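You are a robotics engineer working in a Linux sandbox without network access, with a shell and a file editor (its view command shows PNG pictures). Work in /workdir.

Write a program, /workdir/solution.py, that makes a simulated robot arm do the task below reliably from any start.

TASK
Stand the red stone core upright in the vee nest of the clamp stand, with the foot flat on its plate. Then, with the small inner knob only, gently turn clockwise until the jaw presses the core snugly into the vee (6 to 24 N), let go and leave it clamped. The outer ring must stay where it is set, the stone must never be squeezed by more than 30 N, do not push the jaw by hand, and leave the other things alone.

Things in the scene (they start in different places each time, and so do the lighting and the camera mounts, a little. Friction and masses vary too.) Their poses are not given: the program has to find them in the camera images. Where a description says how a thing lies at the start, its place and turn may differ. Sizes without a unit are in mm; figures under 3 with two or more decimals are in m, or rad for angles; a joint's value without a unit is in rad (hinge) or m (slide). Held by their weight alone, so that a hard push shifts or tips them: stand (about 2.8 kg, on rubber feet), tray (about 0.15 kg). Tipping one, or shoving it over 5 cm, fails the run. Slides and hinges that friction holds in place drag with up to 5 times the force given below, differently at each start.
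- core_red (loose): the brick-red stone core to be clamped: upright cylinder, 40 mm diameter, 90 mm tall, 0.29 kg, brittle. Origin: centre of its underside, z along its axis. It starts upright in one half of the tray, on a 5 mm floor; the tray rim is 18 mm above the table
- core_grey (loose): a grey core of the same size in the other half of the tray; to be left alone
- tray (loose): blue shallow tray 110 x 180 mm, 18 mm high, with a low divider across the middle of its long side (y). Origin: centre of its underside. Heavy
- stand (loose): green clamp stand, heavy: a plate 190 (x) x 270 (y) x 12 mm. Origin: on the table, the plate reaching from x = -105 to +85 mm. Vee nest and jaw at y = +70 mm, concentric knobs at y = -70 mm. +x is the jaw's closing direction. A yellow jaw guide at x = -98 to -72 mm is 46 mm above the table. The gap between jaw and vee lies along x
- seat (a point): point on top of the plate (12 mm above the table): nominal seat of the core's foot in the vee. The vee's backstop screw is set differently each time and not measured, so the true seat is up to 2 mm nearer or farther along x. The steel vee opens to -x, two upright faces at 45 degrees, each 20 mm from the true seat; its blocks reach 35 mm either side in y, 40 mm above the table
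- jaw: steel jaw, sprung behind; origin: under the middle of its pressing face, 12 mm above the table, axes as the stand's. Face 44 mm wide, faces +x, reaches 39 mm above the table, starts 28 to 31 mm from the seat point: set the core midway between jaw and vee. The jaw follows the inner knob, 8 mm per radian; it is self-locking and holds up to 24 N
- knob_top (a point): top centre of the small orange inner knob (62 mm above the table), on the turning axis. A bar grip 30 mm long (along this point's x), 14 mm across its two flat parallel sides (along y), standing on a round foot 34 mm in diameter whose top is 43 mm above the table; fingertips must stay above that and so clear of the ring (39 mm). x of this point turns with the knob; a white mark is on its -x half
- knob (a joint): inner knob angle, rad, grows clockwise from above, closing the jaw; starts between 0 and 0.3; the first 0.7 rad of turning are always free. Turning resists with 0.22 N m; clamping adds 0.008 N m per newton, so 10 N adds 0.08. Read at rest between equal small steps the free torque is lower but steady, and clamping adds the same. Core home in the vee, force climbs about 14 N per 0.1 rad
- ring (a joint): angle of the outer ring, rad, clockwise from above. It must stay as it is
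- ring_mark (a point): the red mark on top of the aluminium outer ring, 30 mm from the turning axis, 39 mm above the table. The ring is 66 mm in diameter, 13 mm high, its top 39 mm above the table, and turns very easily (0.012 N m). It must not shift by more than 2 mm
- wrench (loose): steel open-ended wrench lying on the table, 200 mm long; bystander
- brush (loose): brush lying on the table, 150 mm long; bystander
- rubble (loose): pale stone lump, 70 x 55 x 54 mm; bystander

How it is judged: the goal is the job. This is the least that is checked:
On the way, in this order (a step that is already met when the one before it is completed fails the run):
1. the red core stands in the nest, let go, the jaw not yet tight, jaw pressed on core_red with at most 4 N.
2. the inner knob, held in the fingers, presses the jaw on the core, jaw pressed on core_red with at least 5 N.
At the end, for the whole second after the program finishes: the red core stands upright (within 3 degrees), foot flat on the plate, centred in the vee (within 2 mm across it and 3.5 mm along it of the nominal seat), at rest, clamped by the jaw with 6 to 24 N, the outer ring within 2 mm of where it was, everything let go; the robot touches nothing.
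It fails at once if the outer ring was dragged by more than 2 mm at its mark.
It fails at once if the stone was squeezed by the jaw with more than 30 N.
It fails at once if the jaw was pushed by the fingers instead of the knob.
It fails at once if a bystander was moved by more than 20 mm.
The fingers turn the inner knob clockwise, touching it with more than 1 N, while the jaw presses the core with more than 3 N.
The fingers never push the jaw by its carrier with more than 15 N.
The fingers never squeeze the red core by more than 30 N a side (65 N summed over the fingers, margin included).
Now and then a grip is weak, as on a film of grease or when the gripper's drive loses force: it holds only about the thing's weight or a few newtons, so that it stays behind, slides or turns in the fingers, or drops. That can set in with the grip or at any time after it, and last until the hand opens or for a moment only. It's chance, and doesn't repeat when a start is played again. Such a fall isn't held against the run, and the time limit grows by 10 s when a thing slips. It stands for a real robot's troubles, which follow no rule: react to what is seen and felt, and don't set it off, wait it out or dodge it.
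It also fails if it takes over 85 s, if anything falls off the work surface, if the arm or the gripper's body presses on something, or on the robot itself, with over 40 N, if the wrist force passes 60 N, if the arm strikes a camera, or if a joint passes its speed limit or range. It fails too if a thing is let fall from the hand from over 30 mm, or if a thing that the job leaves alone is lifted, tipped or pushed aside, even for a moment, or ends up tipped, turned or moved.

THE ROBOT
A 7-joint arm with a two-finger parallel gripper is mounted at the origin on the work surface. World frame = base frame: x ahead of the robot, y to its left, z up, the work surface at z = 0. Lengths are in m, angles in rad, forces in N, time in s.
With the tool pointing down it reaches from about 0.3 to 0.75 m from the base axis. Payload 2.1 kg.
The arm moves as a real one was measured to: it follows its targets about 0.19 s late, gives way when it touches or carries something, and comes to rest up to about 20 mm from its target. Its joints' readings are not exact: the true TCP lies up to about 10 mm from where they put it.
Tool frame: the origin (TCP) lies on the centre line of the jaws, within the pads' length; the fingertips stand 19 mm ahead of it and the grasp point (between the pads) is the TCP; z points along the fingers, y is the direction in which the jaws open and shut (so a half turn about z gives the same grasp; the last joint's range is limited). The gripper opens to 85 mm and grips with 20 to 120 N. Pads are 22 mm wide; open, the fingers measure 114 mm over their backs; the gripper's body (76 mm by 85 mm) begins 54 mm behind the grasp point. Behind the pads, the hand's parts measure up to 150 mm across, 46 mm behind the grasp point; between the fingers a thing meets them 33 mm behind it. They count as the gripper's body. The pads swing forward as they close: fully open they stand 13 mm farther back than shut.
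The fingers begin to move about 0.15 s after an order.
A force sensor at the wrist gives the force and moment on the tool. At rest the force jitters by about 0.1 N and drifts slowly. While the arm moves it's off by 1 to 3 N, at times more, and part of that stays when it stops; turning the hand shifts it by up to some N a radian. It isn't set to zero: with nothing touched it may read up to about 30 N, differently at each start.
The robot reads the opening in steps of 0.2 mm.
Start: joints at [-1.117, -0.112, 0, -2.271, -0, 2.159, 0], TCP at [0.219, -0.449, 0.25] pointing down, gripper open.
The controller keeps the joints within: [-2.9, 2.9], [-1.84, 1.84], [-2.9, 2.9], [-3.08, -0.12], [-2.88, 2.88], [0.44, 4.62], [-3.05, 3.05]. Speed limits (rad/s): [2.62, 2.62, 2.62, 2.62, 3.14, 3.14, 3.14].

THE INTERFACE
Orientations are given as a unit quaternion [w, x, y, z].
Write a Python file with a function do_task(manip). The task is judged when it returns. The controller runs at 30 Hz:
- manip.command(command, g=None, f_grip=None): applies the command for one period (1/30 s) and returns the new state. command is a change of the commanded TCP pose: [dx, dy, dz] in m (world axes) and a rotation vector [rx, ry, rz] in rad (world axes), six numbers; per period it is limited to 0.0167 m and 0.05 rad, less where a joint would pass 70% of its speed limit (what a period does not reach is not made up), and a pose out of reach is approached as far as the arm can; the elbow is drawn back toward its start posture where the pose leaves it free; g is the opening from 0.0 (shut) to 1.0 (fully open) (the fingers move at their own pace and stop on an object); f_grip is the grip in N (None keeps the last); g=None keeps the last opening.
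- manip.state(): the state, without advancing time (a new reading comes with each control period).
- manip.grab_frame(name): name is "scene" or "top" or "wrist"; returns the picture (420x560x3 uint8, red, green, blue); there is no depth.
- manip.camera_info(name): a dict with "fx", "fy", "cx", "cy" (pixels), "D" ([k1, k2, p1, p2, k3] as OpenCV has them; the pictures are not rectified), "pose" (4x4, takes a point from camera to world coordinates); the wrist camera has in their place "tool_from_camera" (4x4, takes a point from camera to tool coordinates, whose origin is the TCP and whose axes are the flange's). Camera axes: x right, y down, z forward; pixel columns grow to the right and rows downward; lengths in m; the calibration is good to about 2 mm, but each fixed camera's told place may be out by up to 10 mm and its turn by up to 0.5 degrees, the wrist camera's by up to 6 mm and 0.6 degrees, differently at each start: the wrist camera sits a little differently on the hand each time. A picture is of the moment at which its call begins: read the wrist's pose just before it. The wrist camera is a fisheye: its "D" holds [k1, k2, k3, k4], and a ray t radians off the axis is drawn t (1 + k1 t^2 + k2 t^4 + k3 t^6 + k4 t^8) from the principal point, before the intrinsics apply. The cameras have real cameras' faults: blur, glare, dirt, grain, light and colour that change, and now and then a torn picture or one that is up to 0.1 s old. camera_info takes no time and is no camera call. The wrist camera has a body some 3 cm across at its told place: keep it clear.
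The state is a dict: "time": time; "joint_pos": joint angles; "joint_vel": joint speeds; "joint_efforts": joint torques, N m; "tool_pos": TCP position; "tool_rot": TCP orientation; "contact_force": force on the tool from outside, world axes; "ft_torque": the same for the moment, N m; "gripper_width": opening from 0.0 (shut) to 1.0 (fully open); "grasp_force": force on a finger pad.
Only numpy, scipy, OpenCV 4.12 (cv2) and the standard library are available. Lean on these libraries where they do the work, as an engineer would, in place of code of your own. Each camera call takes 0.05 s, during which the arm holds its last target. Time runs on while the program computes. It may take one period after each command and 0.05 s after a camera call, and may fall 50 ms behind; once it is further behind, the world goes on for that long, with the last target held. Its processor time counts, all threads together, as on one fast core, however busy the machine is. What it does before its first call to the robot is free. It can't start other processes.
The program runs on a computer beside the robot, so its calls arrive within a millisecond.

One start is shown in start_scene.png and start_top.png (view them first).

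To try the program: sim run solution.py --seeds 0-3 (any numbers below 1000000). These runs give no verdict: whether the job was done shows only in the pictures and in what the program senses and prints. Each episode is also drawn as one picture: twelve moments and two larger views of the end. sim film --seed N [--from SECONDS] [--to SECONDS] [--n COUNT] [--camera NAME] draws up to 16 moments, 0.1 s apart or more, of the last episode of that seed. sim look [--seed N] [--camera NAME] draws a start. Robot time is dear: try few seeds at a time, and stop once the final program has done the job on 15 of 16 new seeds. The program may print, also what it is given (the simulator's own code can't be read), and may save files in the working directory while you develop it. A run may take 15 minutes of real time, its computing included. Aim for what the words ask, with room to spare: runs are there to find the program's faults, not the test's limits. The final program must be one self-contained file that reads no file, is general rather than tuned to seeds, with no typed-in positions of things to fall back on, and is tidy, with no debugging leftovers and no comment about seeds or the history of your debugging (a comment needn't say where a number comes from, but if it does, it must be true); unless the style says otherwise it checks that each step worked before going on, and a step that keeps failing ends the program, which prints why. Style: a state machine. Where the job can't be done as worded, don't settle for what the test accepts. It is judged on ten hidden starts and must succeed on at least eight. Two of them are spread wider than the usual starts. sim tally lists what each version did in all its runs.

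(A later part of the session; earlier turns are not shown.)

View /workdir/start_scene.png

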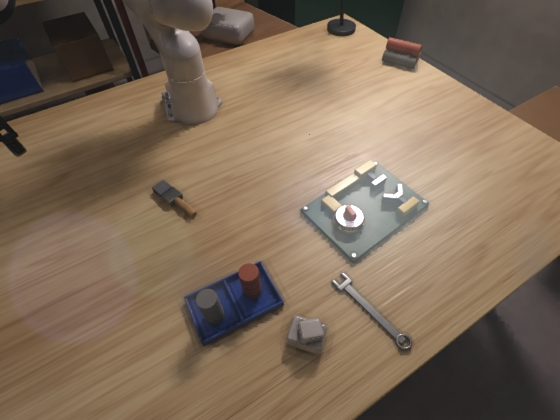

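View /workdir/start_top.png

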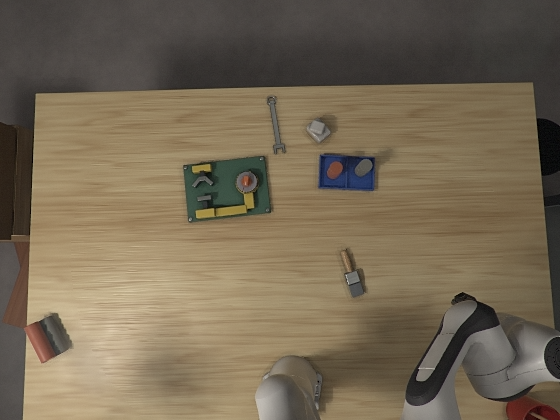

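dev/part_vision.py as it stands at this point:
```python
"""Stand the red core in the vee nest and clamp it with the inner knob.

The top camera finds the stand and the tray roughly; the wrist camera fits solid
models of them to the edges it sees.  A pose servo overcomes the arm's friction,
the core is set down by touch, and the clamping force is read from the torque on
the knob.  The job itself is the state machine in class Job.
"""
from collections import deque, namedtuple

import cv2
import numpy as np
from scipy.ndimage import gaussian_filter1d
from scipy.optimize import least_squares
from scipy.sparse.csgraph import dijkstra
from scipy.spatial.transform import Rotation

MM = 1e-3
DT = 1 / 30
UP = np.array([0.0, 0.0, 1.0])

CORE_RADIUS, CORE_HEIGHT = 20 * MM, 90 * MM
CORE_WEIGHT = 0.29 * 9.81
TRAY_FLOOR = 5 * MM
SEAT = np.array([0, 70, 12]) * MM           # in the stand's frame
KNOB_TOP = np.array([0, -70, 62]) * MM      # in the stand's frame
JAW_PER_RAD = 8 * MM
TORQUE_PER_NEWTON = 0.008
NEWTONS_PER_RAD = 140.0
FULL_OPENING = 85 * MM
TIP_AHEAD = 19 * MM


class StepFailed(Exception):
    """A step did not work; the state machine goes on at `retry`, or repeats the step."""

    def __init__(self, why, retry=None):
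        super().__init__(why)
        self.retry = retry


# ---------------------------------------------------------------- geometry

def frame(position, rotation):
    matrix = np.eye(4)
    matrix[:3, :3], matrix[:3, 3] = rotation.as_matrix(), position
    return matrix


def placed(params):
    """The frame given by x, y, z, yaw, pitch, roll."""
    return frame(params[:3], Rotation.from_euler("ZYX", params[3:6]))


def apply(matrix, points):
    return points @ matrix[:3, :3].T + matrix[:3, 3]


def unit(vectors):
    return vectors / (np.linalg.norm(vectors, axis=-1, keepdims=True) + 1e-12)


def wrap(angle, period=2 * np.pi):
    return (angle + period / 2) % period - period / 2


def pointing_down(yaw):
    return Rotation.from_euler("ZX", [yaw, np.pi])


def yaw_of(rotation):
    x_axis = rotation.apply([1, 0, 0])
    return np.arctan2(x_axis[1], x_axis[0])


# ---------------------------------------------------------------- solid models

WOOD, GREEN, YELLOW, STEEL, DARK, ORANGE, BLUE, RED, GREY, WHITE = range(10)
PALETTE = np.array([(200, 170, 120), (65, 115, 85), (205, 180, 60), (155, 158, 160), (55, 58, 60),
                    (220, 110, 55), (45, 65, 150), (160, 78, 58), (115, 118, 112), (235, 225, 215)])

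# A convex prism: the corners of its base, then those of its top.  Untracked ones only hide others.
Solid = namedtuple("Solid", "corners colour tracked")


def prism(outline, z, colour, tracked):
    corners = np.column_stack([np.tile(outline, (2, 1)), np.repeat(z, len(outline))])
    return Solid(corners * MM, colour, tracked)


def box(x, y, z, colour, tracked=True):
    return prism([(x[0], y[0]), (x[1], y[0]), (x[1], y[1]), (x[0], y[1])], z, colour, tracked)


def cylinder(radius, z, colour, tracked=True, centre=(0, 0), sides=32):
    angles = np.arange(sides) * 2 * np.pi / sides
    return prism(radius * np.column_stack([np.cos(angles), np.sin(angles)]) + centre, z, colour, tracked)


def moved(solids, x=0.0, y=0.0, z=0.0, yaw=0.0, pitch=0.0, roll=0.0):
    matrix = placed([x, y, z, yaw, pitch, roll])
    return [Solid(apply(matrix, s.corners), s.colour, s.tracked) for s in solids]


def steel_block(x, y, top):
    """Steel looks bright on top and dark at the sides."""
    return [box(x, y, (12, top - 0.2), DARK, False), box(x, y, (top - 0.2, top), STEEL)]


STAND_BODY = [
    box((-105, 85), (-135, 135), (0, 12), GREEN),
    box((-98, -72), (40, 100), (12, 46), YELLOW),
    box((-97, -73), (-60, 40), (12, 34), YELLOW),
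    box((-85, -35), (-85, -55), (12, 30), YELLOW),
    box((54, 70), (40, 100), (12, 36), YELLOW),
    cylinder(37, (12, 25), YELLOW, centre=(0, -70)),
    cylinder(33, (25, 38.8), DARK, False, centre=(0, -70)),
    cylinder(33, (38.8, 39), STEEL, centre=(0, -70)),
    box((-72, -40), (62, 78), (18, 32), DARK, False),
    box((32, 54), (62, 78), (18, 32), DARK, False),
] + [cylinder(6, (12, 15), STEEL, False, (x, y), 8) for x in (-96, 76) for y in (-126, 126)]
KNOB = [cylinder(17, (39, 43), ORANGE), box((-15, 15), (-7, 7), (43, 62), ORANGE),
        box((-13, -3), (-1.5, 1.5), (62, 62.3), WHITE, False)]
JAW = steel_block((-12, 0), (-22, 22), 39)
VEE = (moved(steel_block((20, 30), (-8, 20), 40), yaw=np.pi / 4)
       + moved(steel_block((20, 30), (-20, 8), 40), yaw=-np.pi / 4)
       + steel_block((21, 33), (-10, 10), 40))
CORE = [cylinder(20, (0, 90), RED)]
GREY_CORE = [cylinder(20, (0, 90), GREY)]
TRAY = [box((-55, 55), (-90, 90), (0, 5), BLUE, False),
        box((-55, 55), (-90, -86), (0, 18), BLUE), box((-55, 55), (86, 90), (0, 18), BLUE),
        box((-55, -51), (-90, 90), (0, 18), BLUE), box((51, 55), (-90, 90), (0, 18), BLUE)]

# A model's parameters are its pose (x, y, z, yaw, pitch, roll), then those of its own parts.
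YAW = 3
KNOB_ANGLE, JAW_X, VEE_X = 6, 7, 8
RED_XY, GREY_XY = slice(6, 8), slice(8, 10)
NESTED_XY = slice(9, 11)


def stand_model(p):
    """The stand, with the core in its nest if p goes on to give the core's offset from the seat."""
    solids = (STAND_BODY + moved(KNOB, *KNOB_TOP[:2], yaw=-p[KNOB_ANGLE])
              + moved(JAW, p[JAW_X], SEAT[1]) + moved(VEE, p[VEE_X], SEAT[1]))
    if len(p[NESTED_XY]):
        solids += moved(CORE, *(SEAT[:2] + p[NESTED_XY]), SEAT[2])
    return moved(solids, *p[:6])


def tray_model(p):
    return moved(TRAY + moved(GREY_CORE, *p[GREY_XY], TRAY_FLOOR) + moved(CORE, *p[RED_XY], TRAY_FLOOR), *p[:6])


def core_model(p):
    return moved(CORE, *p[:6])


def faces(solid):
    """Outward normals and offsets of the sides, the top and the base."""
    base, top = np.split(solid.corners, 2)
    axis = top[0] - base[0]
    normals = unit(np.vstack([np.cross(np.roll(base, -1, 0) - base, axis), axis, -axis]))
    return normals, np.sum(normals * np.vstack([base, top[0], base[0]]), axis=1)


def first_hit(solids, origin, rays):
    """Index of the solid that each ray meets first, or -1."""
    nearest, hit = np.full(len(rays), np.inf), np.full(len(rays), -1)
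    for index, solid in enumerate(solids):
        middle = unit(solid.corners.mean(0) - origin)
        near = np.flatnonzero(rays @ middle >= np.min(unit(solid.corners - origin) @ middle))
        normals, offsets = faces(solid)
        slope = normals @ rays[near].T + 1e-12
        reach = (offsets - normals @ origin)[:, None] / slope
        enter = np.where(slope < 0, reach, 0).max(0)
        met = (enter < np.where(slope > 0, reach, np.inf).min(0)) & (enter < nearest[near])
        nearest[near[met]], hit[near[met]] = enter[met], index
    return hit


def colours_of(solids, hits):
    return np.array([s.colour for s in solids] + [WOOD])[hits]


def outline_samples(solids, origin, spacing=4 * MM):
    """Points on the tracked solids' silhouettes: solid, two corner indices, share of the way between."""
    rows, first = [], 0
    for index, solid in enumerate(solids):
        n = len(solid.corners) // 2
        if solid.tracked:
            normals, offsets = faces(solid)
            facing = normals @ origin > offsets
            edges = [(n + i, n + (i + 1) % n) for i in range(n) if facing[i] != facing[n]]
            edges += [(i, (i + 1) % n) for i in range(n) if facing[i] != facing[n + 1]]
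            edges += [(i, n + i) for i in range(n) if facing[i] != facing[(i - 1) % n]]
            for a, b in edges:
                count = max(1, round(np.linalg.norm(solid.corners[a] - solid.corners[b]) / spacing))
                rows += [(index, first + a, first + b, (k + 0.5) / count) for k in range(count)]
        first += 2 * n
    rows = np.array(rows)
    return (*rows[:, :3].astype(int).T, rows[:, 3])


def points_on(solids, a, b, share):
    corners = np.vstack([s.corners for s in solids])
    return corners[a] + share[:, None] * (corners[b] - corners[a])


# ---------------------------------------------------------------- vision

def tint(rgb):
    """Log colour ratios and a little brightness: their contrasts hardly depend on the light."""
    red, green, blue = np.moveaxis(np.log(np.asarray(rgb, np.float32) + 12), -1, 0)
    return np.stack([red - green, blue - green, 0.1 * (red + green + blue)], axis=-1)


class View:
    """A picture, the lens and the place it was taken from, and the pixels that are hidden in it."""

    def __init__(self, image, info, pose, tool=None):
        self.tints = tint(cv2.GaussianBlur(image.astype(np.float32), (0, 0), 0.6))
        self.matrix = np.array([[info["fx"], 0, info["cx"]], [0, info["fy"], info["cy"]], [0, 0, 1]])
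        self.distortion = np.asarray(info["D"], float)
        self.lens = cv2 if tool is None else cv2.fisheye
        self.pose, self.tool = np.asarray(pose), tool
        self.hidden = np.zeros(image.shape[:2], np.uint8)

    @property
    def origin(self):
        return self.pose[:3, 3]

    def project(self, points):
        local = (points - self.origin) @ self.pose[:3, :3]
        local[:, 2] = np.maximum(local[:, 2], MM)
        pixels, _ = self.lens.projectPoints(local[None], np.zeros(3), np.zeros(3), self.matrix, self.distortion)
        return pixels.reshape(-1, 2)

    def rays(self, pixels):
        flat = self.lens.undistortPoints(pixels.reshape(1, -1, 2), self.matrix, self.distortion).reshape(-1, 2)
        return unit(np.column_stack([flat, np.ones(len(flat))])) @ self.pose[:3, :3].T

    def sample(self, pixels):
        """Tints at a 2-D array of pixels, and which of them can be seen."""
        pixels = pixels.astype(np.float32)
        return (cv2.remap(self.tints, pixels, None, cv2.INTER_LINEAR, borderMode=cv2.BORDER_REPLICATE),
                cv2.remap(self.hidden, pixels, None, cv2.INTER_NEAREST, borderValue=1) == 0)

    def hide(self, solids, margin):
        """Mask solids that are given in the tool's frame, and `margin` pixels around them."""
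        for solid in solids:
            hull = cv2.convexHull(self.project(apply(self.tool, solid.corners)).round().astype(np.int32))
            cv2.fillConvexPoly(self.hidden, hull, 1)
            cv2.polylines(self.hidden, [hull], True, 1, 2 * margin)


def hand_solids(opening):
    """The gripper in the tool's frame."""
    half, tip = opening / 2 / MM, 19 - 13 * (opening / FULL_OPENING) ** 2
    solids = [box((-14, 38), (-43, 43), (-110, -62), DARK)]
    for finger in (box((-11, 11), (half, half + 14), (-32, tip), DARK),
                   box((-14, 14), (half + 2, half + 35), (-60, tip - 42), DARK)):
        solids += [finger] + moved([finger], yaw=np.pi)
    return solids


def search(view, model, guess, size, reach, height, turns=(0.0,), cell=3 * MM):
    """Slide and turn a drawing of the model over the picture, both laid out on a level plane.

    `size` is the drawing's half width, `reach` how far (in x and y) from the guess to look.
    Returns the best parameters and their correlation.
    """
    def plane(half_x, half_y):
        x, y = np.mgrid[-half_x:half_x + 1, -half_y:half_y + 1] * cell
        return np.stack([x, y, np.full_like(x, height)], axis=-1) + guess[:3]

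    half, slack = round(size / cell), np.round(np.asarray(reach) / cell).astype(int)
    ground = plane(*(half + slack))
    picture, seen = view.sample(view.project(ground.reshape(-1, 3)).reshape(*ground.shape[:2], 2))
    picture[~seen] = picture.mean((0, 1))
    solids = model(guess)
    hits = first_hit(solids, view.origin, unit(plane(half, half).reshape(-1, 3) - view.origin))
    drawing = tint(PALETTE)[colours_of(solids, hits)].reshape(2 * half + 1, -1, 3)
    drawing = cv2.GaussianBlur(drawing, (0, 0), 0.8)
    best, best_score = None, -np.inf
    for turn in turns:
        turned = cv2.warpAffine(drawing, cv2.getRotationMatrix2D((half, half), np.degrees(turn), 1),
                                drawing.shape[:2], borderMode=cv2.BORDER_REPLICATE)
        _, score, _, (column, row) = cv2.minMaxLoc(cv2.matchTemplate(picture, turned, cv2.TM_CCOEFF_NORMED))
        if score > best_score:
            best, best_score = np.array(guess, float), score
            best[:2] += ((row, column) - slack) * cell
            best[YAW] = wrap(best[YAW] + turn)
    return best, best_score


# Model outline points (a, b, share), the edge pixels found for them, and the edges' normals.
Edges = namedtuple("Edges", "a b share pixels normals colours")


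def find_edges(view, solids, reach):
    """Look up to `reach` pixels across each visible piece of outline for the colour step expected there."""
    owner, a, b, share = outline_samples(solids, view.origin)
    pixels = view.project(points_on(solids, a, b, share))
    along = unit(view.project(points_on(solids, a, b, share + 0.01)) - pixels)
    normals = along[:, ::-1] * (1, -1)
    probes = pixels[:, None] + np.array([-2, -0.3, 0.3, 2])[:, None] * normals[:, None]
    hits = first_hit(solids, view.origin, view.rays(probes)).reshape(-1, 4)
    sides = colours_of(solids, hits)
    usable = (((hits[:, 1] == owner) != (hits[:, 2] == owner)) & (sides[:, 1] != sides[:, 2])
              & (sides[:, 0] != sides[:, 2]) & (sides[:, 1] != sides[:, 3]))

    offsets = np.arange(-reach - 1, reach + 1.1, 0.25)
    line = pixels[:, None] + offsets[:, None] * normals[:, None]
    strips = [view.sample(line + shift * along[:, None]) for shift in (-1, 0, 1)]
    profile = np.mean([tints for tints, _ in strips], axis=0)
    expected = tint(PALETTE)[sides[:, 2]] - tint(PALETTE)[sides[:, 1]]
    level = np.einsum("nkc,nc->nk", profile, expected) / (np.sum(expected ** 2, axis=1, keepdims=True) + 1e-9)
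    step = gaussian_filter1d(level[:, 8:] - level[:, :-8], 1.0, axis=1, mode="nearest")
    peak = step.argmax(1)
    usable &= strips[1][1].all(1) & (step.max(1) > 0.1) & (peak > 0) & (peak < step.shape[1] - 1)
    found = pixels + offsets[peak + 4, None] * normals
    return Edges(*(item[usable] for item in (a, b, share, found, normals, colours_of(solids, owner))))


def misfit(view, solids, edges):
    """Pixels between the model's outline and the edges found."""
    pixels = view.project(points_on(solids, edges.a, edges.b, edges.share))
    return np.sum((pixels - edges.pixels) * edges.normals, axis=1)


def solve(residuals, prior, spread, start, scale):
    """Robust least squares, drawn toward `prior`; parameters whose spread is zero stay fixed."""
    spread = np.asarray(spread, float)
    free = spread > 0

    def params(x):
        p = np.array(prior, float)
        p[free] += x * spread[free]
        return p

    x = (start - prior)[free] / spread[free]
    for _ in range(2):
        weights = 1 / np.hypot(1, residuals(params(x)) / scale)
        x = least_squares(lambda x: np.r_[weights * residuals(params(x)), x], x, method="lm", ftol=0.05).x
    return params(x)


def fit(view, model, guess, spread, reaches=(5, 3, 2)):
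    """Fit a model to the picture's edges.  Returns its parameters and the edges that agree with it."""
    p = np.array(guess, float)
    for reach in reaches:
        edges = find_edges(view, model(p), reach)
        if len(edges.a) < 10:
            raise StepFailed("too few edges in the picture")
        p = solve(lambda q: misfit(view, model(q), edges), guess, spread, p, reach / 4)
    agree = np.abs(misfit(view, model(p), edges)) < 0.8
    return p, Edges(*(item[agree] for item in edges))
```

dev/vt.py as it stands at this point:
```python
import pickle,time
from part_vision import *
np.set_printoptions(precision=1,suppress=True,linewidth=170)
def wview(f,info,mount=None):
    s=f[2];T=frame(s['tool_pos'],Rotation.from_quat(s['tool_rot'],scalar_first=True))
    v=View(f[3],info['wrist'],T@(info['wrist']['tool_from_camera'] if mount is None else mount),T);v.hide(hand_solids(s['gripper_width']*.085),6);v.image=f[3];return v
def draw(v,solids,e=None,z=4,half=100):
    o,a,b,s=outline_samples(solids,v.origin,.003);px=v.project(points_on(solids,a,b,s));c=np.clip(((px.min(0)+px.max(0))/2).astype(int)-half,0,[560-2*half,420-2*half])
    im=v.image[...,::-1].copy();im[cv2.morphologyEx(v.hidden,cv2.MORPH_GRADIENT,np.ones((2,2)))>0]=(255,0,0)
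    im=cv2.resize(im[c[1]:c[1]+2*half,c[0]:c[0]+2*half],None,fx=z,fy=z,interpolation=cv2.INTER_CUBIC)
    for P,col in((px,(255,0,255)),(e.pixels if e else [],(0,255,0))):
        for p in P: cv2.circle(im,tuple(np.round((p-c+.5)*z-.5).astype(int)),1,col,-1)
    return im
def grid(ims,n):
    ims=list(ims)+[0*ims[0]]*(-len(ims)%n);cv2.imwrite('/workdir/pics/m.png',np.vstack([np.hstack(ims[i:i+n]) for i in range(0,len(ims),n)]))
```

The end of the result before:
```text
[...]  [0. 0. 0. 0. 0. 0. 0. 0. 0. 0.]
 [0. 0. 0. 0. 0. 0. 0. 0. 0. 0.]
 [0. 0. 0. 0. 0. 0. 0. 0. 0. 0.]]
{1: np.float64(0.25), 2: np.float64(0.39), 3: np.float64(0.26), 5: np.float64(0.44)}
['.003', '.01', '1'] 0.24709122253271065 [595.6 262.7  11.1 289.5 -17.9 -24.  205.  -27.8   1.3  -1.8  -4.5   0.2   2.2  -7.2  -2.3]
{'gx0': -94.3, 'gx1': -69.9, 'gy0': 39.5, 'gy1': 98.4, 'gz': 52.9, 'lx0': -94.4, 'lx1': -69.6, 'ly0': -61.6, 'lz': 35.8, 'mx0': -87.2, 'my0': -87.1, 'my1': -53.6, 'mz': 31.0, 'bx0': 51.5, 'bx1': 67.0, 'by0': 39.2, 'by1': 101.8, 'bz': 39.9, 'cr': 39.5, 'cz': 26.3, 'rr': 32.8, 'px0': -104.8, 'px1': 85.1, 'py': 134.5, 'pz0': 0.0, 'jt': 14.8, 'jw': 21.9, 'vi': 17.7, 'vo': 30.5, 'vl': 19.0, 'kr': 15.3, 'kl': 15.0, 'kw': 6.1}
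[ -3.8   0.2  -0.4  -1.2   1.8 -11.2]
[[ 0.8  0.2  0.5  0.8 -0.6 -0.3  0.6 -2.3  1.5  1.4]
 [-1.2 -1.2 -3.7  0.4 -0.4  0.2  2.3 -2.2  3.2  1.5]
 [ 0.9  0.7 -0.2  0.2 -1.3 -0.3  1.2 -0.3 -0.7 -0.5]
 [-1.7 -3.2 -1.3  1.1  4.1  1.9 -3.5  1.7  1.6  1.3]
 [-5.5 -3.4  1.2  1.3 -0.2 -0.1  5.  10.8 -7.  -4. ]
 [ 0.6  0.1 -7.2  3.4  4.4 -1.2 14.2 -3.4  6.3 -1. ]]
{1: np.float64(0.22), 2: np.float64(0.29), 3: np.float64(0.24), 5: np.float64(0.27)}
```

```bash
cd /workdir/dev; python3 - <<'E'
s=open('part_vision.py').read()
s=s.replace("self.tints = tint(cv2.GaussianBlur(image.astype(np.float32), (0, 0), 0.6))","self.image = cv2.GaussianBlur(image.astype(np.float32), (0, 0), 0.6)")
s=s.replace('"""Tints at a','"""Colours at a').replace("cv2.remap(self.tints","cv2.remap(self.image")
s=s.replace("    picture[~seen] = picture.mean((0, 1))","    picture = tint(picture)\n    picture[~seen] = picture[seen].mean(0)")
a=s.index("    offsets = np.arange(-reach");b=s.index("    return Edges(*(item[usable]")
s=s[:a]+'''    offsets = np.arange(-reach - 1.5, reach + 1.6, 0.25)
    line = pixels[:, None] + offsets[:, None] * normals[:, None]
    strips = [view.sample(line + shift * along[:, None]) for shift in (-1, 0, 1)]
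    profile = gaussian_filter1d(np.mean([colours for colours, _ in strips], axis=0), 1.0, axis=1)
    offsets = offsets[4:-4]

    # The step in tint tells the edge from a shadow's; the step in plain colour places it best.
    expected = tint(PALETTE)[sides[:, 2]] - tint(PALETTE)[sides[:, 1]]
    level = np.einsum("nkc,nc->nk", tint(profile), expected) / (np.sum(expected ** 2, 1, keepdims=True) + 1e-9)
    step = level[:, 8:] - level[:, :-8]
    contrast = np.linalg.norm(profile[:, 8:] - profile[:, :-8], axis=2)
    near = np.abs(offsets - offsets[step.argmax(1), None]) <= 1.25
    peak = np.where(near, contrast, 0).argmax(1)
    usable &= strips[1][1].all(1) & (step.max(1) > 0.1) & (np.abs(offsets[peak]) <= reach)
    found = pixels + offsets[peak, None] * normals
'''+s[b:]
open('part_vision.py','w').write(s)
s=open('vt.py').read().replace('v.image=f[3]','v.raw=f[3]').replace('v.image[','v.raw[');open('vt.py','w').write(s)
E
export OMP_NUM_THREADS=1; python3 t3.py .005 .02 0 >o1 & python3 t3.py 0 0 1 >o2 & python3 t3.py .003 .01 1 >o3 & python3 t3.py .002 .002 0 >o4 & wait; cat o1 o2 o3 o4
```

```text
['.005', '.02', '0'] 0.2528330886356691 [595.9 262.5   5.2 288.6 -15.  -18.7 291.5 -29.   -0.9  -2.1  -4.    0.    0.8   0.3  -0. ]
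{'gx0': -96.9, 'gx1': -72.1, 'gy0': 40.3, 'gy1': 99.5, 'gz': 46.1, 'lx0': -98.6, 'lx1': -71.6, 'ly0': -60.3, 'lz': 32.5, 'mx0': -85.4, 'my0': -85.6, 'my1': -55.6, 'mz': 29.0, 'bx0': 51.5, 'bx1': 71.6, 'by0': 41.0, 'by1': 99.5, 'bz': 39.5, 'cr': 37.8, 'cz': 27.2, 'rr': 32.5, 'px0': -104.7, 'px1': 85.5, 'py': 134.6, 'pz0': 0.0, 'jt': 13.8, 'jw': 21.3, 'vi': 19.1, 'vo': 30.7, 'vl': 17.4, 'kr': 16.5, 'kl': 14.6, 'kw': 6.8}
[0. 0. 0. 0. 0. 0.]
[[ 1.2  1.2  1.7  1.4  0.6  0.7 -0.2  1.  -0.5 -0.8]
 [-2.  -1.9 -1.5 -1.  -1.6  0.4  2.6 -2.6  2.4  2.1]
 [ 0.9  0.7 -0.4 -0.5 -1.1 -0.5  1.5  0.4 -1.  -0.9]
 [-0.9 -3.  -3.5 -1.7  1.  -0.7  4.1  1.3  3.8  2.5]
 [-4.  -4.7 -0.6  1.5 -2.8 -1.3 12.  -4.2  6.7  9. ]
 [-4.9 -4.9  0.9 -0.8 -0.3  0.8 12.6 -4.1  2.3  2.8]]
{1: np.float64(0.24), 2: np.float64(0.27), 3: np.float64(0.25), 5: np.float64(0.27)}
['0', '0', '1'] 0.31847044416769577 [595.7 262.4  13.4 262.9 -14.  -15.6 310.6 -29.1  -1.7  -2.3  -3.8  -8.7  25.8 -12.7   9.5]
{'gx0': -97.9, 'gx1': -72.4, 'gy0': 40.8, 'gy1': 99.4, 'gz': 47.0, 'lx0': -98.9, 'lx1': -71.9, 'ly0': -60.6, 'lz': 32.6, 'mx0': -85.4, 'my0': -85.6, 'my1': -55.9, 'mz': 29.3, 'bx0': 52.3, 'bx1': 74.1, 'by0': 40.3, 'by1': 100.3, 'bz': 36.4, 'cr': 37.5, 'cz': 27.8, 'rr': 32.4, 'px0': -105.1, 'px1': 85.6, 'py': 135.1, 'pz0': 0.0, 'jt': 13.9, 'jw': 21.5, 'vi': 19.6, 'vo': 31.2, 'vl': 17.0, 'kr': 16.3, 'kl': 14.8, 'kw': 7.2}
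[ 0.   0.2 -0.2 -0.6 -5.3 -7.3]
[[0. 0. 0. 0. 0. 0. 0. 0. 0. 0.]
 [0. 0. 0. 0. 0. 0. 0. 0. 0. 0.]
 [0. 0. 0. 0. 0. 0. 0. 0. 0. 0.]
 [0. 0. 0. 0. 0. 0. 0. 0. 0. 0.]
 [0. 0. 0. 0. 0. 0. 0. 0. 0. 0.]
 [0. 0. 0. 0. 0. 0. 0. 0. 0. 0.]]
{1: np.float64(0.27), 2: np.float64(0.49), 3: np.float64(0.31), 5: np.float64(0.4)}
['.003', '.01', '1'] 0.25161185302624495 [596.  263.    4.3 289.2 -15.8 -18.9 302.5 -29.1  -0.9  -3.9  -3.   -0.1   2.   -2.2  -5.7]
{'gx0': -97.1, 'gx1': -72.2, 'gy0': 40.2, 'gy1': 99.4, 'gz': 46.7, 'lx0': -98.6, 'lx1': -71.7, 'ly0': -60.2, 'lz': 32.9, 'mx0': -85.3, 'my0': -85.6, 'my1': -55.5, 'mz': 28.8, 'bx0': 51.5, 'bx1': 71.6, 'by0': 41.0, 'by1': 99.6, 'bz': 39.4, 'cr': 37.9, 'cz': 27.0, 'rr': 32.5, 'px0': -104.7, 'px1': 85.5, 'py': 134.6, 'pz0': 0.0, 'jt': 13.8, 'jw': 21.4, 'vi': 19.1, 'vo': 30.6, 'vl': 17.5, 'kr': 16.5, 'kl': 14.6, 'kw': 6.9}
[  0.9   0.1  -1.6  -1.   -0.9 -18.5]
[[ 0.3  0.4  1.2  0.8 -0.3  0.3 -0.3 -0.8  0.3 -0.3]
 [-1.9 -1.8 -1.6 -0.4 -1.2  0.6  2.3 -2.4  2.2  2. ]
 [ 0.3  0.2 -0.7 -0.3 -0.7 -0.1  1.5  0.6 -0.8 -0.8]
 [-1.2 -2.9 -3.2 -2.1  0.   0.1  2.3  2.2  3.2  1.5]
 [-5.8 -6.2 -2.5 -1.7 -3.9 -2.4  8.   1.7 -0.3  3.4]
 [-2.5 -2.5  0.9  0.4 -0.9  0.8 12.6 -4.1  0.7  2. ]]
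{1: np.float64(0.24), 2: np.float64(0.28), 3: np.float64(0.25), 5: np.float64(0.26)}
['.002', '.002', '0'] 0.2525457049733666 [595.7 262.7   5.1 286.7 -14.8 -19.3 276.7 -29.   -0.8  -2.5  -4.8  -0.1   3.1   0.6   0.8]
{'gx0': -96.9, 'gx1': -72.1, 'gy0': 40.7, 'gy1': 99.4, 'gz': 46.5, 'lx0': -98.7, 'lx1': -71.6, 'ly0': -60.2, 'lz': 32.3, 'mx0': -85.4, 'my0': -85.6, 'my1': -55.6, 'mz': 28.7, 'bx0': 51.6, 'bx1': 71.6, 'by0': 40.9, 'by1': 99.6, 'bz': 39.4, 'cr': 37.9, 'cz': 27.2, 'rr': 32.5, 'px0': -104.7, 'px1': 85.5, 'py': 134.5, 'pz0': 0.0, 'jt': 13.8, 'jw': 21.3, 'vi': 19.2, 'vo': 30.7, 'vl': 17.4, 'kr': 16.5, 'kl': 14.4, 'kw': 7.0}
[0. 0. 0. 0. 0. 0.]
[[-0.6 -0.7  0.9  0.9 -0.5 -0.   1.  -0.1  0.   0.3]
 [-0.9 -0.8 -1.4 -0.1 -0.9  0.5  0.7 -1.4  2.1  1.7]
 [ 1.   0.9 -0.2 -0.1 -0.9 -0.1  1.2  0.4 -1.1 -1.2]
 [-0.4 -1.5 -2.  -1.6  0.6 -0.5  0.6  0.7  2.8  1.6]
 [-1.1 -0.9 -0.2  0.4 -1.2 -0.9  1.8 -2.4  1.9  2.6]
 [-1.3 -1.3  0.1  0.1  0.1 -0.1  1.8 -0.4  0.7  0.2]]
{1: np.float64(0.24), 2: np.float64(0.27), 3: np.float64(0.25), 5: np.float64(0.26)}
```

```bash
cd /workdir/dev; python3 - <<'E'
s=open('part_vision.py').read()
for a,b in [("box((-97, -73), (-60, 40), (12, 34)","box((-98, -72), (-60, 40), (12, 33)"),("(-85, -55), (12, 30)","(-85, -55), (12, 29)"),("box((54, 70), (40, 100), (12, 36)","box((52, 72), (40, 100), (12, 39)"),
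("cylinder(37, (12, 25)","cylinder(38, (12, 26)"),("(25, 38.8)","(26, 38.8)"),("steel_block((-12, 0)","steel_block((-14, 0)"),("(20, 30), (-8, 20)","(19.5, 31), (-8, 18)"),("(20, 30), (-20, 8)","(19.5, 31), (-18, 8)"),
("steel_block((21, 33), (-10, 10), 40))","[box((20, 35), (-11, 11), (12, 40.1), STEEL, False)])"),("from scipy.sparse.csgraph import dijkstra\n",""),
('''def pointing_down(yaw):
    return Rotation.from_euler("ZX", [yaw, np.pi])


''','')]:
    assert a in s,a; s=s.replace(a,b)
s+='''

def calibrate_mount(views, stands, mount):
    """Correct the wrist camera's mount from views of the stand with the hand turned differently.

    Returns the mount and the stand's parameters.  The arm may be a little off in each view.
    """
    edges = [find_edges(view, stand_model(p), 1.5) for view, p in zip(views, stands)]
    count = len(stands[0])

    def residuals(p):
        solids, errors = stand_model(p[:count]), []
        correction, *slack = p[count:].reshape(-1, 6)
        for view, found, off in zip(views, edges, slack):
            view.pose = view.tool @ placed(off) @ placed(correction) @ mount
            errors.append(misfit(view, solids, found))
        return np.concatenate(errors)

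    spread = np.r_[STAND_SPREAD, [3.5 * MM] * 3, [0.006] * 3, ([MM] * 3 + [0.002] * 3) * len(views)]
    prior = np.r_[stands[0], np.zeros(len(spread) - count)]
    p = solve(residuals, prior, spread, prior, np.inf)
    p = solve(residuals, prior, spread, p, 0.5)
    return placed(p[count:count + 6]) @ mount, p[:count]
'''
s=s.replace("NESTED_XY = slice(9, 11)\n","""NESTED_XY = slice(9, 11)
STAND_SPREAD = np.array([10 * MM, 10 * MM, 10 * MM, 0.05, 0.02, 0.02, 0.15, 1.5 * MM, 1.5 * MM])
""")
open('part_vision.py','w').write(s)
E
cat > part_arm.py <<'E'


# ---------------------------------------------------------------- arm

class Arm:
    """Pose servo, wrist sensor and gripper.  A goal is x, y, z, yaw and pitch of the downward hand."""

    KP, KI, KD = 0.8, 6.0, 0.07
    TRIM_LIMIT = np.array([35 * MM] * 3 + [0.08, 0.08, 0.15])
    GIVE = np.array([1.0, 1.0, 0.4]) * MM   # per newton, when yielding

    def __init__(self, manip):
        self.manip = manip
        self.state = manip.state()
        self.lens = manip.camera_info("wrist")
        self.mount = np.array(self.lens["tool_from_camera"])
        self.level = Rotation.identity()
        self.commanded = self.position, self.rotation
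        self.trim = np.zeros(6)
        self.readings = deque([self.raw_wrench], maxlen=30)
        self.bias = np.zeros((5, 6))
        self.start_from(np.r_[self.position, yaw_of(self.rotation), 0.0])

    @property
    def position(self):
        return np.array(self.state["tool_pos"])

    @property
    def rotation(self):
        return Rotation.from_quat(self.state["tool_rot"], scalar_first=True)

    @property
    def yaw(self):
        return self.goal[3] + wrap(yaw_of(self.rotation) - self.goal[3])

    @property
    def opening(self):
        return self.state["gripper_width"] * FULL_OPENING

    @property
    def raw_wrench(self):
        return np.r_[self.state["contact_force"], self.state["ft_torque"]]

    @staticmethod
    def bias_terms(yaw):
        return np.array([1, np.cos(yaw), np.sin(yaw), np.cos(2 * yaw), np.sin(2 * yaw)])

    def learn_bias(self, samples):
        """Fit the sensor's idle reading to the hand's yaw, from (yaw, wrench) samples."""
        terms = np.array([self.bias_terms(yaw) for yaw, _ in samples])
        damping = np.diag([0, 0.01, 0.01, 0.05, 0.05])
        self.bias = np.linalg.solve(terms.T @ terms + damping, terms.T @ np.array([w for _, w in samples]))

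    def wrench(self, periods=3):
        return np.mean(list(self.readings)[-periods:], axis=0) - self.bias_terms(self.yaw) @ self.bias

    def tare(self):
        self.wait(0.3)
        self.bias[0] += self.wrench(7)

    def attitude(self, goal):
        return self.level * Rotation.from_euler("ZYX", [goal[3], goal[4], np.pi])

    def start_from(self, goal):
        self.goal, self.due = goal.copy(), goal.copy()
        self.underway = deque([goal.copy()] * 3)
        self.error = np.zeros(6)

    def send(self, change, **gripper):
        self.state = self.manip.command(change, **gripper)
        self.readings.append(self.raw_wrench)

    def wait(self, seconds):
        for _ in range(round(seconds / DT)):
            self.send(np.zeros(6))

    def track(self, goal, yielding=False):
        """One period of the servo.  It compares the pose with where the lagging arm is due by now."""
        self.goal = np.array(goal, float)
        self.underway.append(self.goal.copy())
        self.due += 0.25 * (self.underway.popleft() - self.due)
        error = np.r_[self.due[:3] - self.position, (self.attitude(self.due) * self.rotation.inv()).as_rotvec()]
        pull = error.copy()
        if yielding:
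            pull[:3] += self.GIVE * self.wrench(2)[:3]
            pull[:3] *= 0.5
            pull[3:5] = 0
        self.trim = np.clip(self.trim + self.KI * DT * pull, -self.TRIM_LIMIT, self.TRIM_LIMIT)
        offset = self.trim + self.KP * error + self.KD / DT * (error - self.error)
        self.error = error
        position = self.goal[:3] + offset[:3]
        rotation = Rotation.from_rotvec(offset[3:]) * self.attitude(self.goal)
        change = np.r_[position - self.commanded[0], (rotation * self.commanded[1].inv()).as_rotvec()]
        self.commanded = position, rotation
        self.send(change)

    def halt(self):
        self.start_from(np.r_[self.position, self.yaw, self.due[4]])
        self.track(self.goal)

    def follow(self, path, seconds, until=None):
        """Ease along path(0..1).  Halts and returns True as soon as until() holds."""
        count = int(np.ceil(seconds / DT))
        for u in np.arange(1, count + 1) / count:
            self.track(path(u * u * (3 - 2 * u)))
            if until and until():
                self.halt()
                return True
        return False

    def move(self, position, yaw=None, pitch=None, speed=0.25, turn_rate=0.85, until=None):
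        start = self.goal
        change = np.r_[position, start[3] if yaw is None else yaw, start[4] if pitch is None else pitch] - start
        distance, angle = np.linalg.norm(change[:3]), np.linalg.norm(change[3:])
        seconds = max(distance / speed, angle / turn_rate, 2.2 * distance ** 0.5, angle ** 0.5, 0.15)
        return self.follow(lambda u: start + u * change, seconds, until)

    def settle(self, tolerance=MM, seconds=1.5, until=None):
        """Servo until the hand has come to its goal.  Halts and returns True as soon as until() holds."""
        steady = 0
        for _ in range(round(seconds / DT)):
            self.track(self.goal)
            if until and until():
                self.halt()
                return True
            turn = (self.attitude(self.goal) * self.rotation.inv()).magnitude()
            off = max(np.linalg.norm(self.goal[:3] - self.position), 0.12 * turn)
            steady = steady + 1 if off < tolerance else 0
            if steady == 4:
                break
        return False

    def rise_to(self, height, speed=0.15):
        self.move(np.r_[self.goal[:2], max(height, self.goal[2])], speed=speed)

    def feel_down(self, lowest, speed, force):
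        """Go down until the upward force passes `force`.  Returns the height of the touch, or None."""
        def touching():
            return self.wrench()[2] > force

        while self.goal[2] > lowest:
            self.track(self.goal - (0, 0, speed * DT, 0, 0))
            if touching():
                self.halt()
                return self.position[2]
        return self.position[2] if self.settle(seconds=0.3, until=touching) else None

    def set_fingers(self, opening, force=None):
        self.send(np.zeros(6), g=opening / FULL_OPENING, f_grip=force)

    def move_fingers(self, opening, force=None, yielding=False):
        """Open or close, and wait for the fingers to stop."""
        self.set_fingers(opening, force)
        recent = deque(maxlen=5)
        for period in range(75):
            if yielding:
                self.track(self.goal, yielding)
            else:
                self.wait(DT)
            recent.append(self.opening)
            if period > 10 and np.ptp(recent) < 0.3 * MM:
                break

    def look(self):
        """A wrist picture with the arm at rest: the median of three, which drops a torn one."""
        self.wait(0.2)
        images = [self.manip.grab_frame("wrist")]
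        self.state = self.manip.state()
        images += [self.manip.grab_frame("wrist") for _ in range(2)]
        tool = frame(self.position, self.rotation)
        view = View(median_of(*images), self.lens, tool @ self.mount, tool)
        view.hide(hand_solids(self.opening), 6)
        return view
E
python3 - <<'E'
s=open('/workdir/dev/part_vision.py').read()
s=s.replace('''class View:''','''def median_of(a, b, c):
    return np.clip(a, np.minimum(b, c), np.maximum(b, c))


class View:''')
open('/workdir/dev/part_vision.py','w').write(s)
E
cat > part_job.py <<'E'


# ---------------------------------------------------------------- the job

CORE_GRIP, KNOB_GRIP = 22.0, 70.0       # N
CORE_OPENING, KNOB_OPENING = 68 * MM, 38 * MM
GRIP_ABOVE_FOOT = 68 * MM
CARRY_HEIGHT = 62 * MM                  # of the core's foot
TRAVEL_HEIGHT = 145 * MM                # of the empty hand
KNOB_GRIP_DEPTH = 13.5 * MM             # of the fingertips below the knob's top
LONGEST_TURN = 1.95
CLAMP_FORCE = 14.0


def wrist_angle(position, yaw):
    """About where the last joint stands with the hand at this place and yaw."""
    return np.arctan2(position[1], position[0]) - yaw


def route(start, end, obstacles):
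    """A short smooth level path that keeps off (centre, radius) obstacles, and how far it intrudes."""
    u = np.linspace(0, 1, 60)[:, None]
    across = unit((end - start)[::-1] * (1, -1))
    bulges = np.linspace(-0.3, 0.3, 21)
    first, second = (b.reshape(-1, 1, 1) for b in np.meshgrid(bulges, bulges))
    paths = start + u * (end - start) + 3 * u * (1 - u) * ((1 - u) * first + u * second) * across
    intrusion = np.max([radius - np.linalg.norm(paths - centre, axis=2).min(1) for centre, radius in obstacles], 0)
    reach = np.linalg.norm(paths, axis=2)
    overreach = np.maximum(reach.max(1) - 0.72, 0.33 - reach.min(1))
    lengths = np.linalg.norm(np.diff(paths, axis=1), axis=2).sum(1)
    best = np.argmin(lengths + 20 * (intrusion.clip(0) + overreach.clip(0)))
    return paths[best], intrusion[best]


class Job:
    """The state machine.  Each state returns the next one, or raises StepFailed."""

    TRIES = 4

    def __init__(self, manip):
        self.manip, self.arm = manip, Arm(manip)
        self.stand = self.tray = None   # model parameters
        self.foot = None                # where the red core stands before it is picked
        self.hold = None                # the held core's foot in the tool's frame
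        self.knob_yaw = None            # the hand's yaw that fits the knob at angle zero
        self.free_torque = None

    def run(self):
        state, failures = self.survey, {}
        while state:
            name = state.__name__
            try:
                state = state()
            except StepFailed as failure:
                failures[name] = failures.get(name, 0) + 1
                self.say(f"{name} failed: {failure}")
                if failures[name] == self.TRIES:
                    self.say(f"giving up: {name} keeps failing")
                    return
                state = failure.retry or state

    def say(self, text):
        print(f"{self.manip.state()['time']:5.1f} s  {text}")

    def on_stand(self, point):
        return apply(placed(self.stand), point)

    def nest(self):
        """The place for the core's foot that leaves the same gap to the jaw as to the vee's faces."""
        at_jaw, at_vee = self.stand[JAW_X] + CORE_RADIUS, self.stand[VEE_X]
        return self.on_stand(SEAT + (at_jaw + (at_vee - at_jaw) / (1 + 2 ** 0.5), 0, 0))

    def grey_core(self):
        return apply(placed(self.tray), np.r_[self.tray[GREY_XY], TRAY_FLOOR])

    def fit_stand(self, view, guess, spread):
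        stand, edges = fit(view, stand_model, guess, spread)
        print('   stand', (stand*1e3).round(1), np.bincount(edges.colours))  #DBG
        if len(edges.a) < 70:
            raise StepFailed("the stand does not match the wrist picture")
        return stand, edges

    def refit_stand(self, view, extra=(), extra_spread=()):
        """Place the stand anew, as the arm's own error changes from pose to pose."""
        spread = np.r_[[4 * MM] * 3, 0.01, 0.004, 0.004, 0, 0, 0, extra_spread]
        p, edges = self.fit_stand(view, np.r_[self.stand, extra], spread)
        self.stand = p[:len(self.stand)]
        return p, edges

    def hover_over_knob(self):
        self.arm.move(self.on_stand(KNOB_TOP) + (TIP_AHEAD + 20 * MM) * UP, self.knob_yaw - self.stand[KNOB_ANGLE])
        self.arm.settle(1.5 * MM)

    def see_nested_core(self):
        """The core's offset from the nominal seat, or None if it is not seen standing there."""
        p, edges = self.refit_stand(self.arm.look(), (-3 * MM, 0), (4 * MM, 4 * MM))
        return p[NESTED_XY] if np.sum(edges.colours == RED) >= 15 else None

    # ------------------------------------------------------------ states

    def survey(self):
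        """Find the stand and the tray in the top camera's picture."""
        info = self.manip.camera_info("top")
        view = View(median_of(*(self.manip.grab_frame("top") for _ in range(3))), info, info["pose"])

        def find(name, model, parts, size):
            mid_reach = np.r_[0.52, 0, 0, 0, 0, 0, parts]
            p, _ = search(view, model, mid_reach, size, (0.3, 0.52), 15 * MM, np.radians(range(0, 360, 6)), 5 * MM)
            p, score = max((search(view, model, p + turn * np.eye(len(p))[YAW], size, (0.03, 0.03), 15 * MM,
                                   np.radians(range(-8, 9))) for turn in (0, np.pi)), key=lambda match: match[1])
            print('   top', name, (p*1e3).round(1), score)  #DBG
            if score < 0.4:
                raise StepFailed(f"the {name} is not in the top picture")
            return p

        self.stand = find("stand", stand_model, (0.15, -29.5 * MM, 0), 0.19)
        self.tray = find("tray", tray_model, np.array([0, 45, 0, -45]) * MM, 0.12)
        mid_turn = wrist_angle(self.on_stand(KNOB_TOP), self.stand[YAW] - 1.1)
        self.knob_yaw = self.stand[YAW] + np.pi * round((mid_turn - 0.2) / np.pi)
        return self.calibrate

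    def calibrate(self):
        """Rehearse the knob's turn above the stand, to learn the camera's mount and the sensor's bias."""
        arm, views, stands, samples = self.arm, [], [], []
        above = np.r_[self.stand[:2], 0.13]
        yaws = self.knob_yaw - np.array([2.1, 1.0, -0.1])
        arm.move(above + 0.04 * UP, yaws[0], speed=0.29)
        arm.move(above)
        for yaw in yaws:
            if views:
                arm.move(above, yaw, until=lambda: samples.append((arm.yaw, arm.raw_wrench)))
            arm.settle(3 * MM)
            views.append(arm.look())
            samples += [(arm.yaw, reading) for reading in list(arm.readings)[-6:]]
            guess, _ = search(views[-1], stand_model, self.stand, 0.17, (0.045, 0.045), SEAT[2])
            stands.append(self.fit_stand(views[-1], guess, STAND_SPREAD)[0])
        arm.learn_bias(samples)
        arm.mount, self.stand = calibrate_mount(views, stands, arm.mount)
        print('   mount', ((arm.mount-arm.lens['tool_from_camera'])[:3,3]*1e3).round(1), (self.stand*1e3).round(1))  #DBG
        arm.level = Rotation.align_vectors(placed(self.stand)[:3, 2], UP)[0]
        self.stand[KNOB_ANGLE] = np.clip(self.stand[KNOB_ANGLE], 0.03, 0.3)
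        self.knob_yaw += wrap(self.stand[YAW] - self.knob_yaw, np.pi)
        return self.gauge_height

    def gauge_height(self):
        """Touch the knob's top with the shut fingers: turning the hand can't tell the camera's height on it."""
        arm = self.arm
        arm.set_fingers(0, CORE_GRIP)
        self.hover_over_knob()
        arm.move_fingers(0)
        self.refit_stand(arm.look())
        arm.tare()
        expected = self.on_stand(KNOB_TOP + TIP_AHEAD * UP)
        arm.move(expected + 10 * MM * UP, speed=0.04)
        height = arm.feel_down(expected[2] - 11 * MM, 0.012, 3.0)
        arm.rise_to(expected[2] + 20 * MM)
        if height is None or height - expected[2] > 10 * MM:
            raise StepFailed("the knob's top was not felt where it is seen")
        print('   touch', (height - expected[2])*1e3)  #DBG
        arm.mount[2, 3] -= height - expected[2]
        self.stand[2] += height - expected[2]
        self.tray[2] = self.stand[2]
        return self.find_core

    def find_core(self):
        """Look straight down on the red core, the fingers turned away from the grey one."""
        arm = self.arm
        red = apply(placed(self.tray), np.r_[self.tray[RED_XY], TRAY_FLOOR])
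        self.look_down_on(red, self.pick_yaw(red))
        view = arm.look()
        guess, _ = search(view, tray_model, self.tray, 0.12, (0.045, 0.045), 15 * MM)
        guess[4:6] = (arm.level * Rotation.from_euler("z", guess[YAW])).as_euler("ZYX")[1:]
        spread = np.r_[10 * MM, 10 * MM, 4 * MM, 0.05, 0.005, 0.005, [8 * MM] * 4]
        tray, edges = fit(view, tray_model, guess, spread, (12, 7, 3, 2))
        print('   tray', (tray*1e3).round(1), np.bincount(edges.colours))  #DBG
        if np.sum(edges.colours == RED) < 14:
            raise StepFailed("the red core is not seen in the tray")
        self.tray = tray
        self.foot = apply(placed(tray), np.r_[tray[RED_XY], TRAY_FLOOR])
        return self.pick

    def pick_yaw(self, foot):
        """The yaw nearest to the present one at which the fingers open well clear of the grey core."""
        to_grey = self.grey_core() - foot
        off = wrap(self.arm.goal[3] - np.arctan2(to_grey[1], to_grey[0]), np.pi)
        return self.arm.goal[3] - off + np.clip(off, -0.7, 0.7)

    def look_down_on(self, point, yaw):
        arm, height = self.arm, self.stand[2] + TRAVEL_HEIGHT
        arm.set_fingers(CORE_OPENING)
        arm.rise_to(height)
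        camera = arm.attitude([0, 0, 0, yaw, 0]).apply(arm.mount[:3, 3])
        arm.move(np.r_[point[:2] - 0.8 * camera[:2], height], yaw, 0)
        arm.settle(3 * MM)

    def pick(self):
        """Grip the core lightly near its top and lift it; its weight shows that it came along."""
        arm = self.arm
        grip = self.foot + arm.level.apply(GRIP_ABOVE_FOOT * UP)
        arm.move(grip + 58 * MM * UP)
        arm.settle(2 * MM)
        arm.tare()
        if arm.move(grip, speed=0.06, until=lambda: arm.wrench()[2] > 8):
            raise StepFailed("the fingers met something on the way down", self.find_core)
        arm.settle()
        arm.tare()
        arm.move_fingers(0, CORE_GRIP)
        print('   grip', arm.opening, arm.state['grasp_force'], arm.wrench().round(2))  #DBG
        if abs(arm.opening - 2 * CORE_RADIUS) > 4 * MM:
            arm.move_fingers(CORE_OPENING)
            raise StepFailed("the core is not between the fingers", self.find_core)
        arm.halt()
        arm.rise_to(self.tray[2] + CARRY_HEIGHT + GRIP_ABOVE_FOOT, 0.06)
        arm.settle(3 * MM)
        arm.wait(0.2)
        print('   lifted', arm.opening, arm.state['grasp_force'], arm.wrench().round(2))  #DBG
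        return self.carry

    def carry(self):
        arm = self.arm
        end = self.nest() + arm.level.apply(GRIP_ABOVE_FOOT * UP) + (CARRY_HEIGHT - SEAT[2]) * UP
        start = arm.goal
        path, intrusion = route(start[:2], end[:2], [(self.grey_core()[:2], 68 * MM), (self.on_stand(KNOB_TOP)[:2], 90 * MM)])
        run = np.r_[0, np.cumsum(np.linalg.norm(np.diff(path, axis=0), axis=1))]

        def goal(u):
            return np.r_[[np.interp(u * run[-1], run, c) for c in path.T], start[2] + u * (end[2] - start[2]), start[3:]]

        arm.follow(goal, max(run[-1] / 0.15, 0.8))
        return self.place

    def place(self):
        arm = self.arm
        hold = np.array([0, 0, GRIP_ABOVE_FOOT])
        for _ in range(3):
            arm.move(self.nest() + 38 * MM * UP - arm.attitude(arm.goal).apply(hold), speed=0.05)
            arm.settle(0.8 * MM)
            view = arm.look()
            bare = view.hidden.copy()
            view.hide(moved(CORE, *hold, roll=np.pi), 5)
            self.refit_stand(view)
            view.hidden = bare
            scenery = [s._replace(tracked=False) for s in stand_model(self.stand)]

            def in_hand(p):
                return placed([*p[:2], 0, 0, p[3], 0]) @ placed([0, 0, p[2], 0, 0, np.pi])

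            p, edges = fit(view, lambda p: scenery + [CORE[0]._replace(corners=apply(view.tool @ in_hand(p), CORE[0].corners))],
                           [0, 0, GRIP_ABOVE_FOOT, 0], [2 * MM, 2 * MM, 3 * MM, 0.02])
            hold = in_hand(p)[:3, 3]
            miss = self.nest() - apply(view.tool, hold)
            print('   held', (p*1e3).round(1), len(edges.a), (miss*1e3).round(1))  #DBG
            if np.linalg.norm(miss[:2]) < 1.5 * MM:
                break
        down = self.nest() - arm.attitude(arm.goal).apply(hold)
        arm.tare()
        arm.move(down + 34 * MM * UP, speed=0.02)
        height = arm.feel_down(down[2] - 6 * MM, 0.016, 4.5)
        print('   down', None if height is None else (arm.position - down) * 1e3)  #DBG
        if height is None or height > down[2] + 8 * MM:
            raise StepFailed("the core did not come down on the plate")
        for _ in range(8):
            arm.track(arm.goal, True)
        arm.move_fingers(CORE_OPENING)
        arm.halt()
        arm.rise_to(self.stand[2] + TRAVEL_HEIGHT, 0.1)
        arm.move(np.r_[self.on_stand(KNOB_TOP)[:2], arm.goal[2]], self.knob_yaw - self.stand[KNOB_ANGLE])
        return self.grip_knob

    def grip_knob(self):
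        arm = self.arm
        arm.set_fingers(KNOB_OPENING)
        self.hover_over_knob()
        print('   core', self.see_nested_core())  #DBG
        arm.tare()
        if arm.move(self.on_stand(KNOB_TOP + (TIP_AHEAD - KNOB_GRIP_DEPTH) * UP), speed=0.04, until=lambda: arm.wrench()[2] > 6):
            raise StepFailed("the fingers met something above the knob")
        arm.settle(0.7 * MM)
        arm.tare()
        arm.move_fingers(0, KNOB_GRIP, yielding=True)
        print('   knob', arm.opening, arm.state['grasp_force'], arm.wrench().round(2))  #DBG
        return self.turn

    def turn(self):
        arm = self.arm
        start, free = arm.yaw, []
        while start - arm.yaw < LONGEST_TURN:
            turned = start - arm.yaw
            arm.track(arm.goal - (0, 0, 0, (0.3 if turned < 0.25 else 0.12) * DT, 0), True)
            torque = arm.wrench()[3:] @ arm.rotation.apply(UP)
            if 0.35 < turned < 0.55:
                free.append(torque)
            elif turned > 0.55 and torque - np.median(free) > 0.10:
                break
        arm.halt()
        print('   turned', turned, np.median(free), torque, (self.stand[VEE_X] - self.stand[JAW_X] - .02) / .008)  #DBG
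        arm.wait(1)
        self.stand[KNOB_ANGLE] += turned
        self.stand[JAW_X] += turned * JAW_PER_RAD
        arm.move_fingers(KNOB_OPENING)
        arm.halt()
        self.hover_over_knob()
        print('   core', self.see_nested_core())  #DBG


def do_task(manip):
    Job(manip).run()
E
cat > part_log.py <<'E'


_do_task = do_task
def do_task(manip):
    import pickle
    np.set_printoptions(suppress=True, linewidth=200)
    log, frames = [], []
    class M:
        state = staticmethod(manip.state); camera_info = staticmethod(manip.camera_info)
        def command(s, d, **k):
            st = manip.command(d, **k); log.append((d, k, st, job.arm.goal.copy(), job.arm.error.copy(), job.arm.bias.copy())); return st
        def grab_frame(s, n):
            st = manip.state(); im = manip.grab_frame(n); frames.append((dict(mount=job.arm.mount.copy(), stand=np.copy(job.stand), tray=np.copy(job.tray)), n, st, im)); return im
    job = Job(M())
    info = {n: manip.camera_info(n) for n in ("scene", "top", "wrist")}
    try: job.run()
    finally:
        fn = 'data/r_%d.pkl' % (int(1e7 * info['top']['pose'][0, 3]) % 100000); print(fn)
        pickle.dump((info, log, frames), open(fn, 'wb'))
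E
cat > build.sh <<'E'
cd /workdir/dev; cat part_vision.py part_arm.py part_job.py part_log.py > dbg.py; cat part_vision.py part_arm.py part_job.py | grep -v '#DBG' > ../solution.py; python3 -m py_compile dbg.py ../solution.py; rm -rf ../__pycache__
E
sh build.sh; cd ..; sim run dev/dbg.py --seeds 1
```

```text
seed 1: ran (78.5 s, 1.15 s of it while the program computed)
  peaks (forces smoothed over 0.04 s; joint_speed as a share of its limit): {'wrist_N': 5.99, 'joint_speed': 0.52}
  printed:
       top stand [580.  280.    0.  261.8   0.    0.  150.  -29.5   0. ] 0.8846322894096375
       top tray [ 565.  -137.     0.  2705.3    0.     0.     0.    45.     0.   -45. ] 0.9291672706604004
       stand [590.6 261.4   6.6 290.1  -3.2 -22.9 168.7 -28.8  -1.2] [ 0 76 83 84  0 15]
       stand [594.6 256.8   5.6 288.9 -11.5 -19.4 144.8 -28.6  -0.9] [ 0 72 70 77  0 15]
       stand [601.3 258.8   3.9 288.5 -14.3 -16.6 211.9 -29.4  -1. ] [  0 122 131  85   0  23]
       mount [-1.4 -5.  -0.6] [596.4 262.6   5.4 289.5  -8.3 -18.5 239.7 -28.9  -1.3]
       stand [593.8 261.    2.5 291.2  -9.5 -22.9 239.7 -28.9  -1.3] [  0 106 124  82   0  17]
       touch 1.2639968822160952
       tray [ 580.1 -164.5   -0.6 2750.6   18.3    7.7   10.7   46.5   17.2  -53.6] [ 0  0  0  0  0  0 86 67 44]
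       grip 0.0392592505854801 23.81935089826584 [-0.35  0.41  1.13  0.1   0.14 -0.  ]
       lifted 0.0392592505854801 23.524133563041687 [ 0.16  0.11 -3.1  -0.01 -0.01  0.  ]
       stand [597.7 263.8   6.3 290.7  -8.3 -19.1 239.7 -28.9  -1.3] [  0 124  84  70   0  28]
       held [-0.2 -0.5 68.2 -1.7] 15 [  4.7   2.6 -35.3]
       stand [597.5 263.5   6.8 291.2  -8.8 -15.8 239.7 -28.9  -1.3] [  0 111 105  72   0  30]
       held [ 0.3 -0.3 67.4  2.6] 21 [ -1.3  -0.5 -37.7]
       down None
     32.6 s  place failed: the core did not come down on the plate
       stand [597.5 263.4   6.9 292.   -8.9 -13.5 239.7 -28.9  -1.3] [  0 111  99  70   0  32]
       held [ 0.3 -0.3 67.4  2.2] 20 [  0.4  -0.2 -38.9]
       down None
     38.7 s  place failed: the core did not come down on the plate
       stand [597.6 263.4   7.  292.   -9.2 -12.1 239.7 -28.9  -1.3] [  0 113 102  69   0  34]
       held [ 0.2 -0.2 67.3  1.3] 19 [  0.5  -0.1 -38.7]
       down None
     44.9 s  place failed: the core did not come down on the plate
       stand [597.6 263.4   7.  291.9  -9.6 -11.  239.7 -28.9  -1.3] [  0 109  93  68   0  32]
       held [ 0.3 -0.4 67.5  2.3] 21 [  0.1  -0.3 -38.5]
       down [ 0.2108567   0.10215367 -4.80725254]
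       stand [593.6 260.6   3.8 292.5 -12.  -18.  239.7 -28.9  -1.3  -6.2  -1.1] [  0  77 125  69   0  27   0  51]
       core [-0.00620502 -0.00111244]
       knob 0.011881088992974239 69.8372483253479 [ 1.26  1.47 -2.4   0.42 -0.28 -0.05]
       turned 1.9491529906276845 -0.2278809656666263 -3.00696897171922 0.9585501215595656
       stand [ 592.9  260.7    4.8  276.4  -13.   -18.2 2188.9  -13.3   -1.3   -1.7    0.2] [ 0 65 71 47  0  5  0 45]
       core [-0.00166576  0.00023296]
    data/r_49297.pkl
seed 1 drawn, picture: /workdir/pics/film_3_1.png
1 run
```

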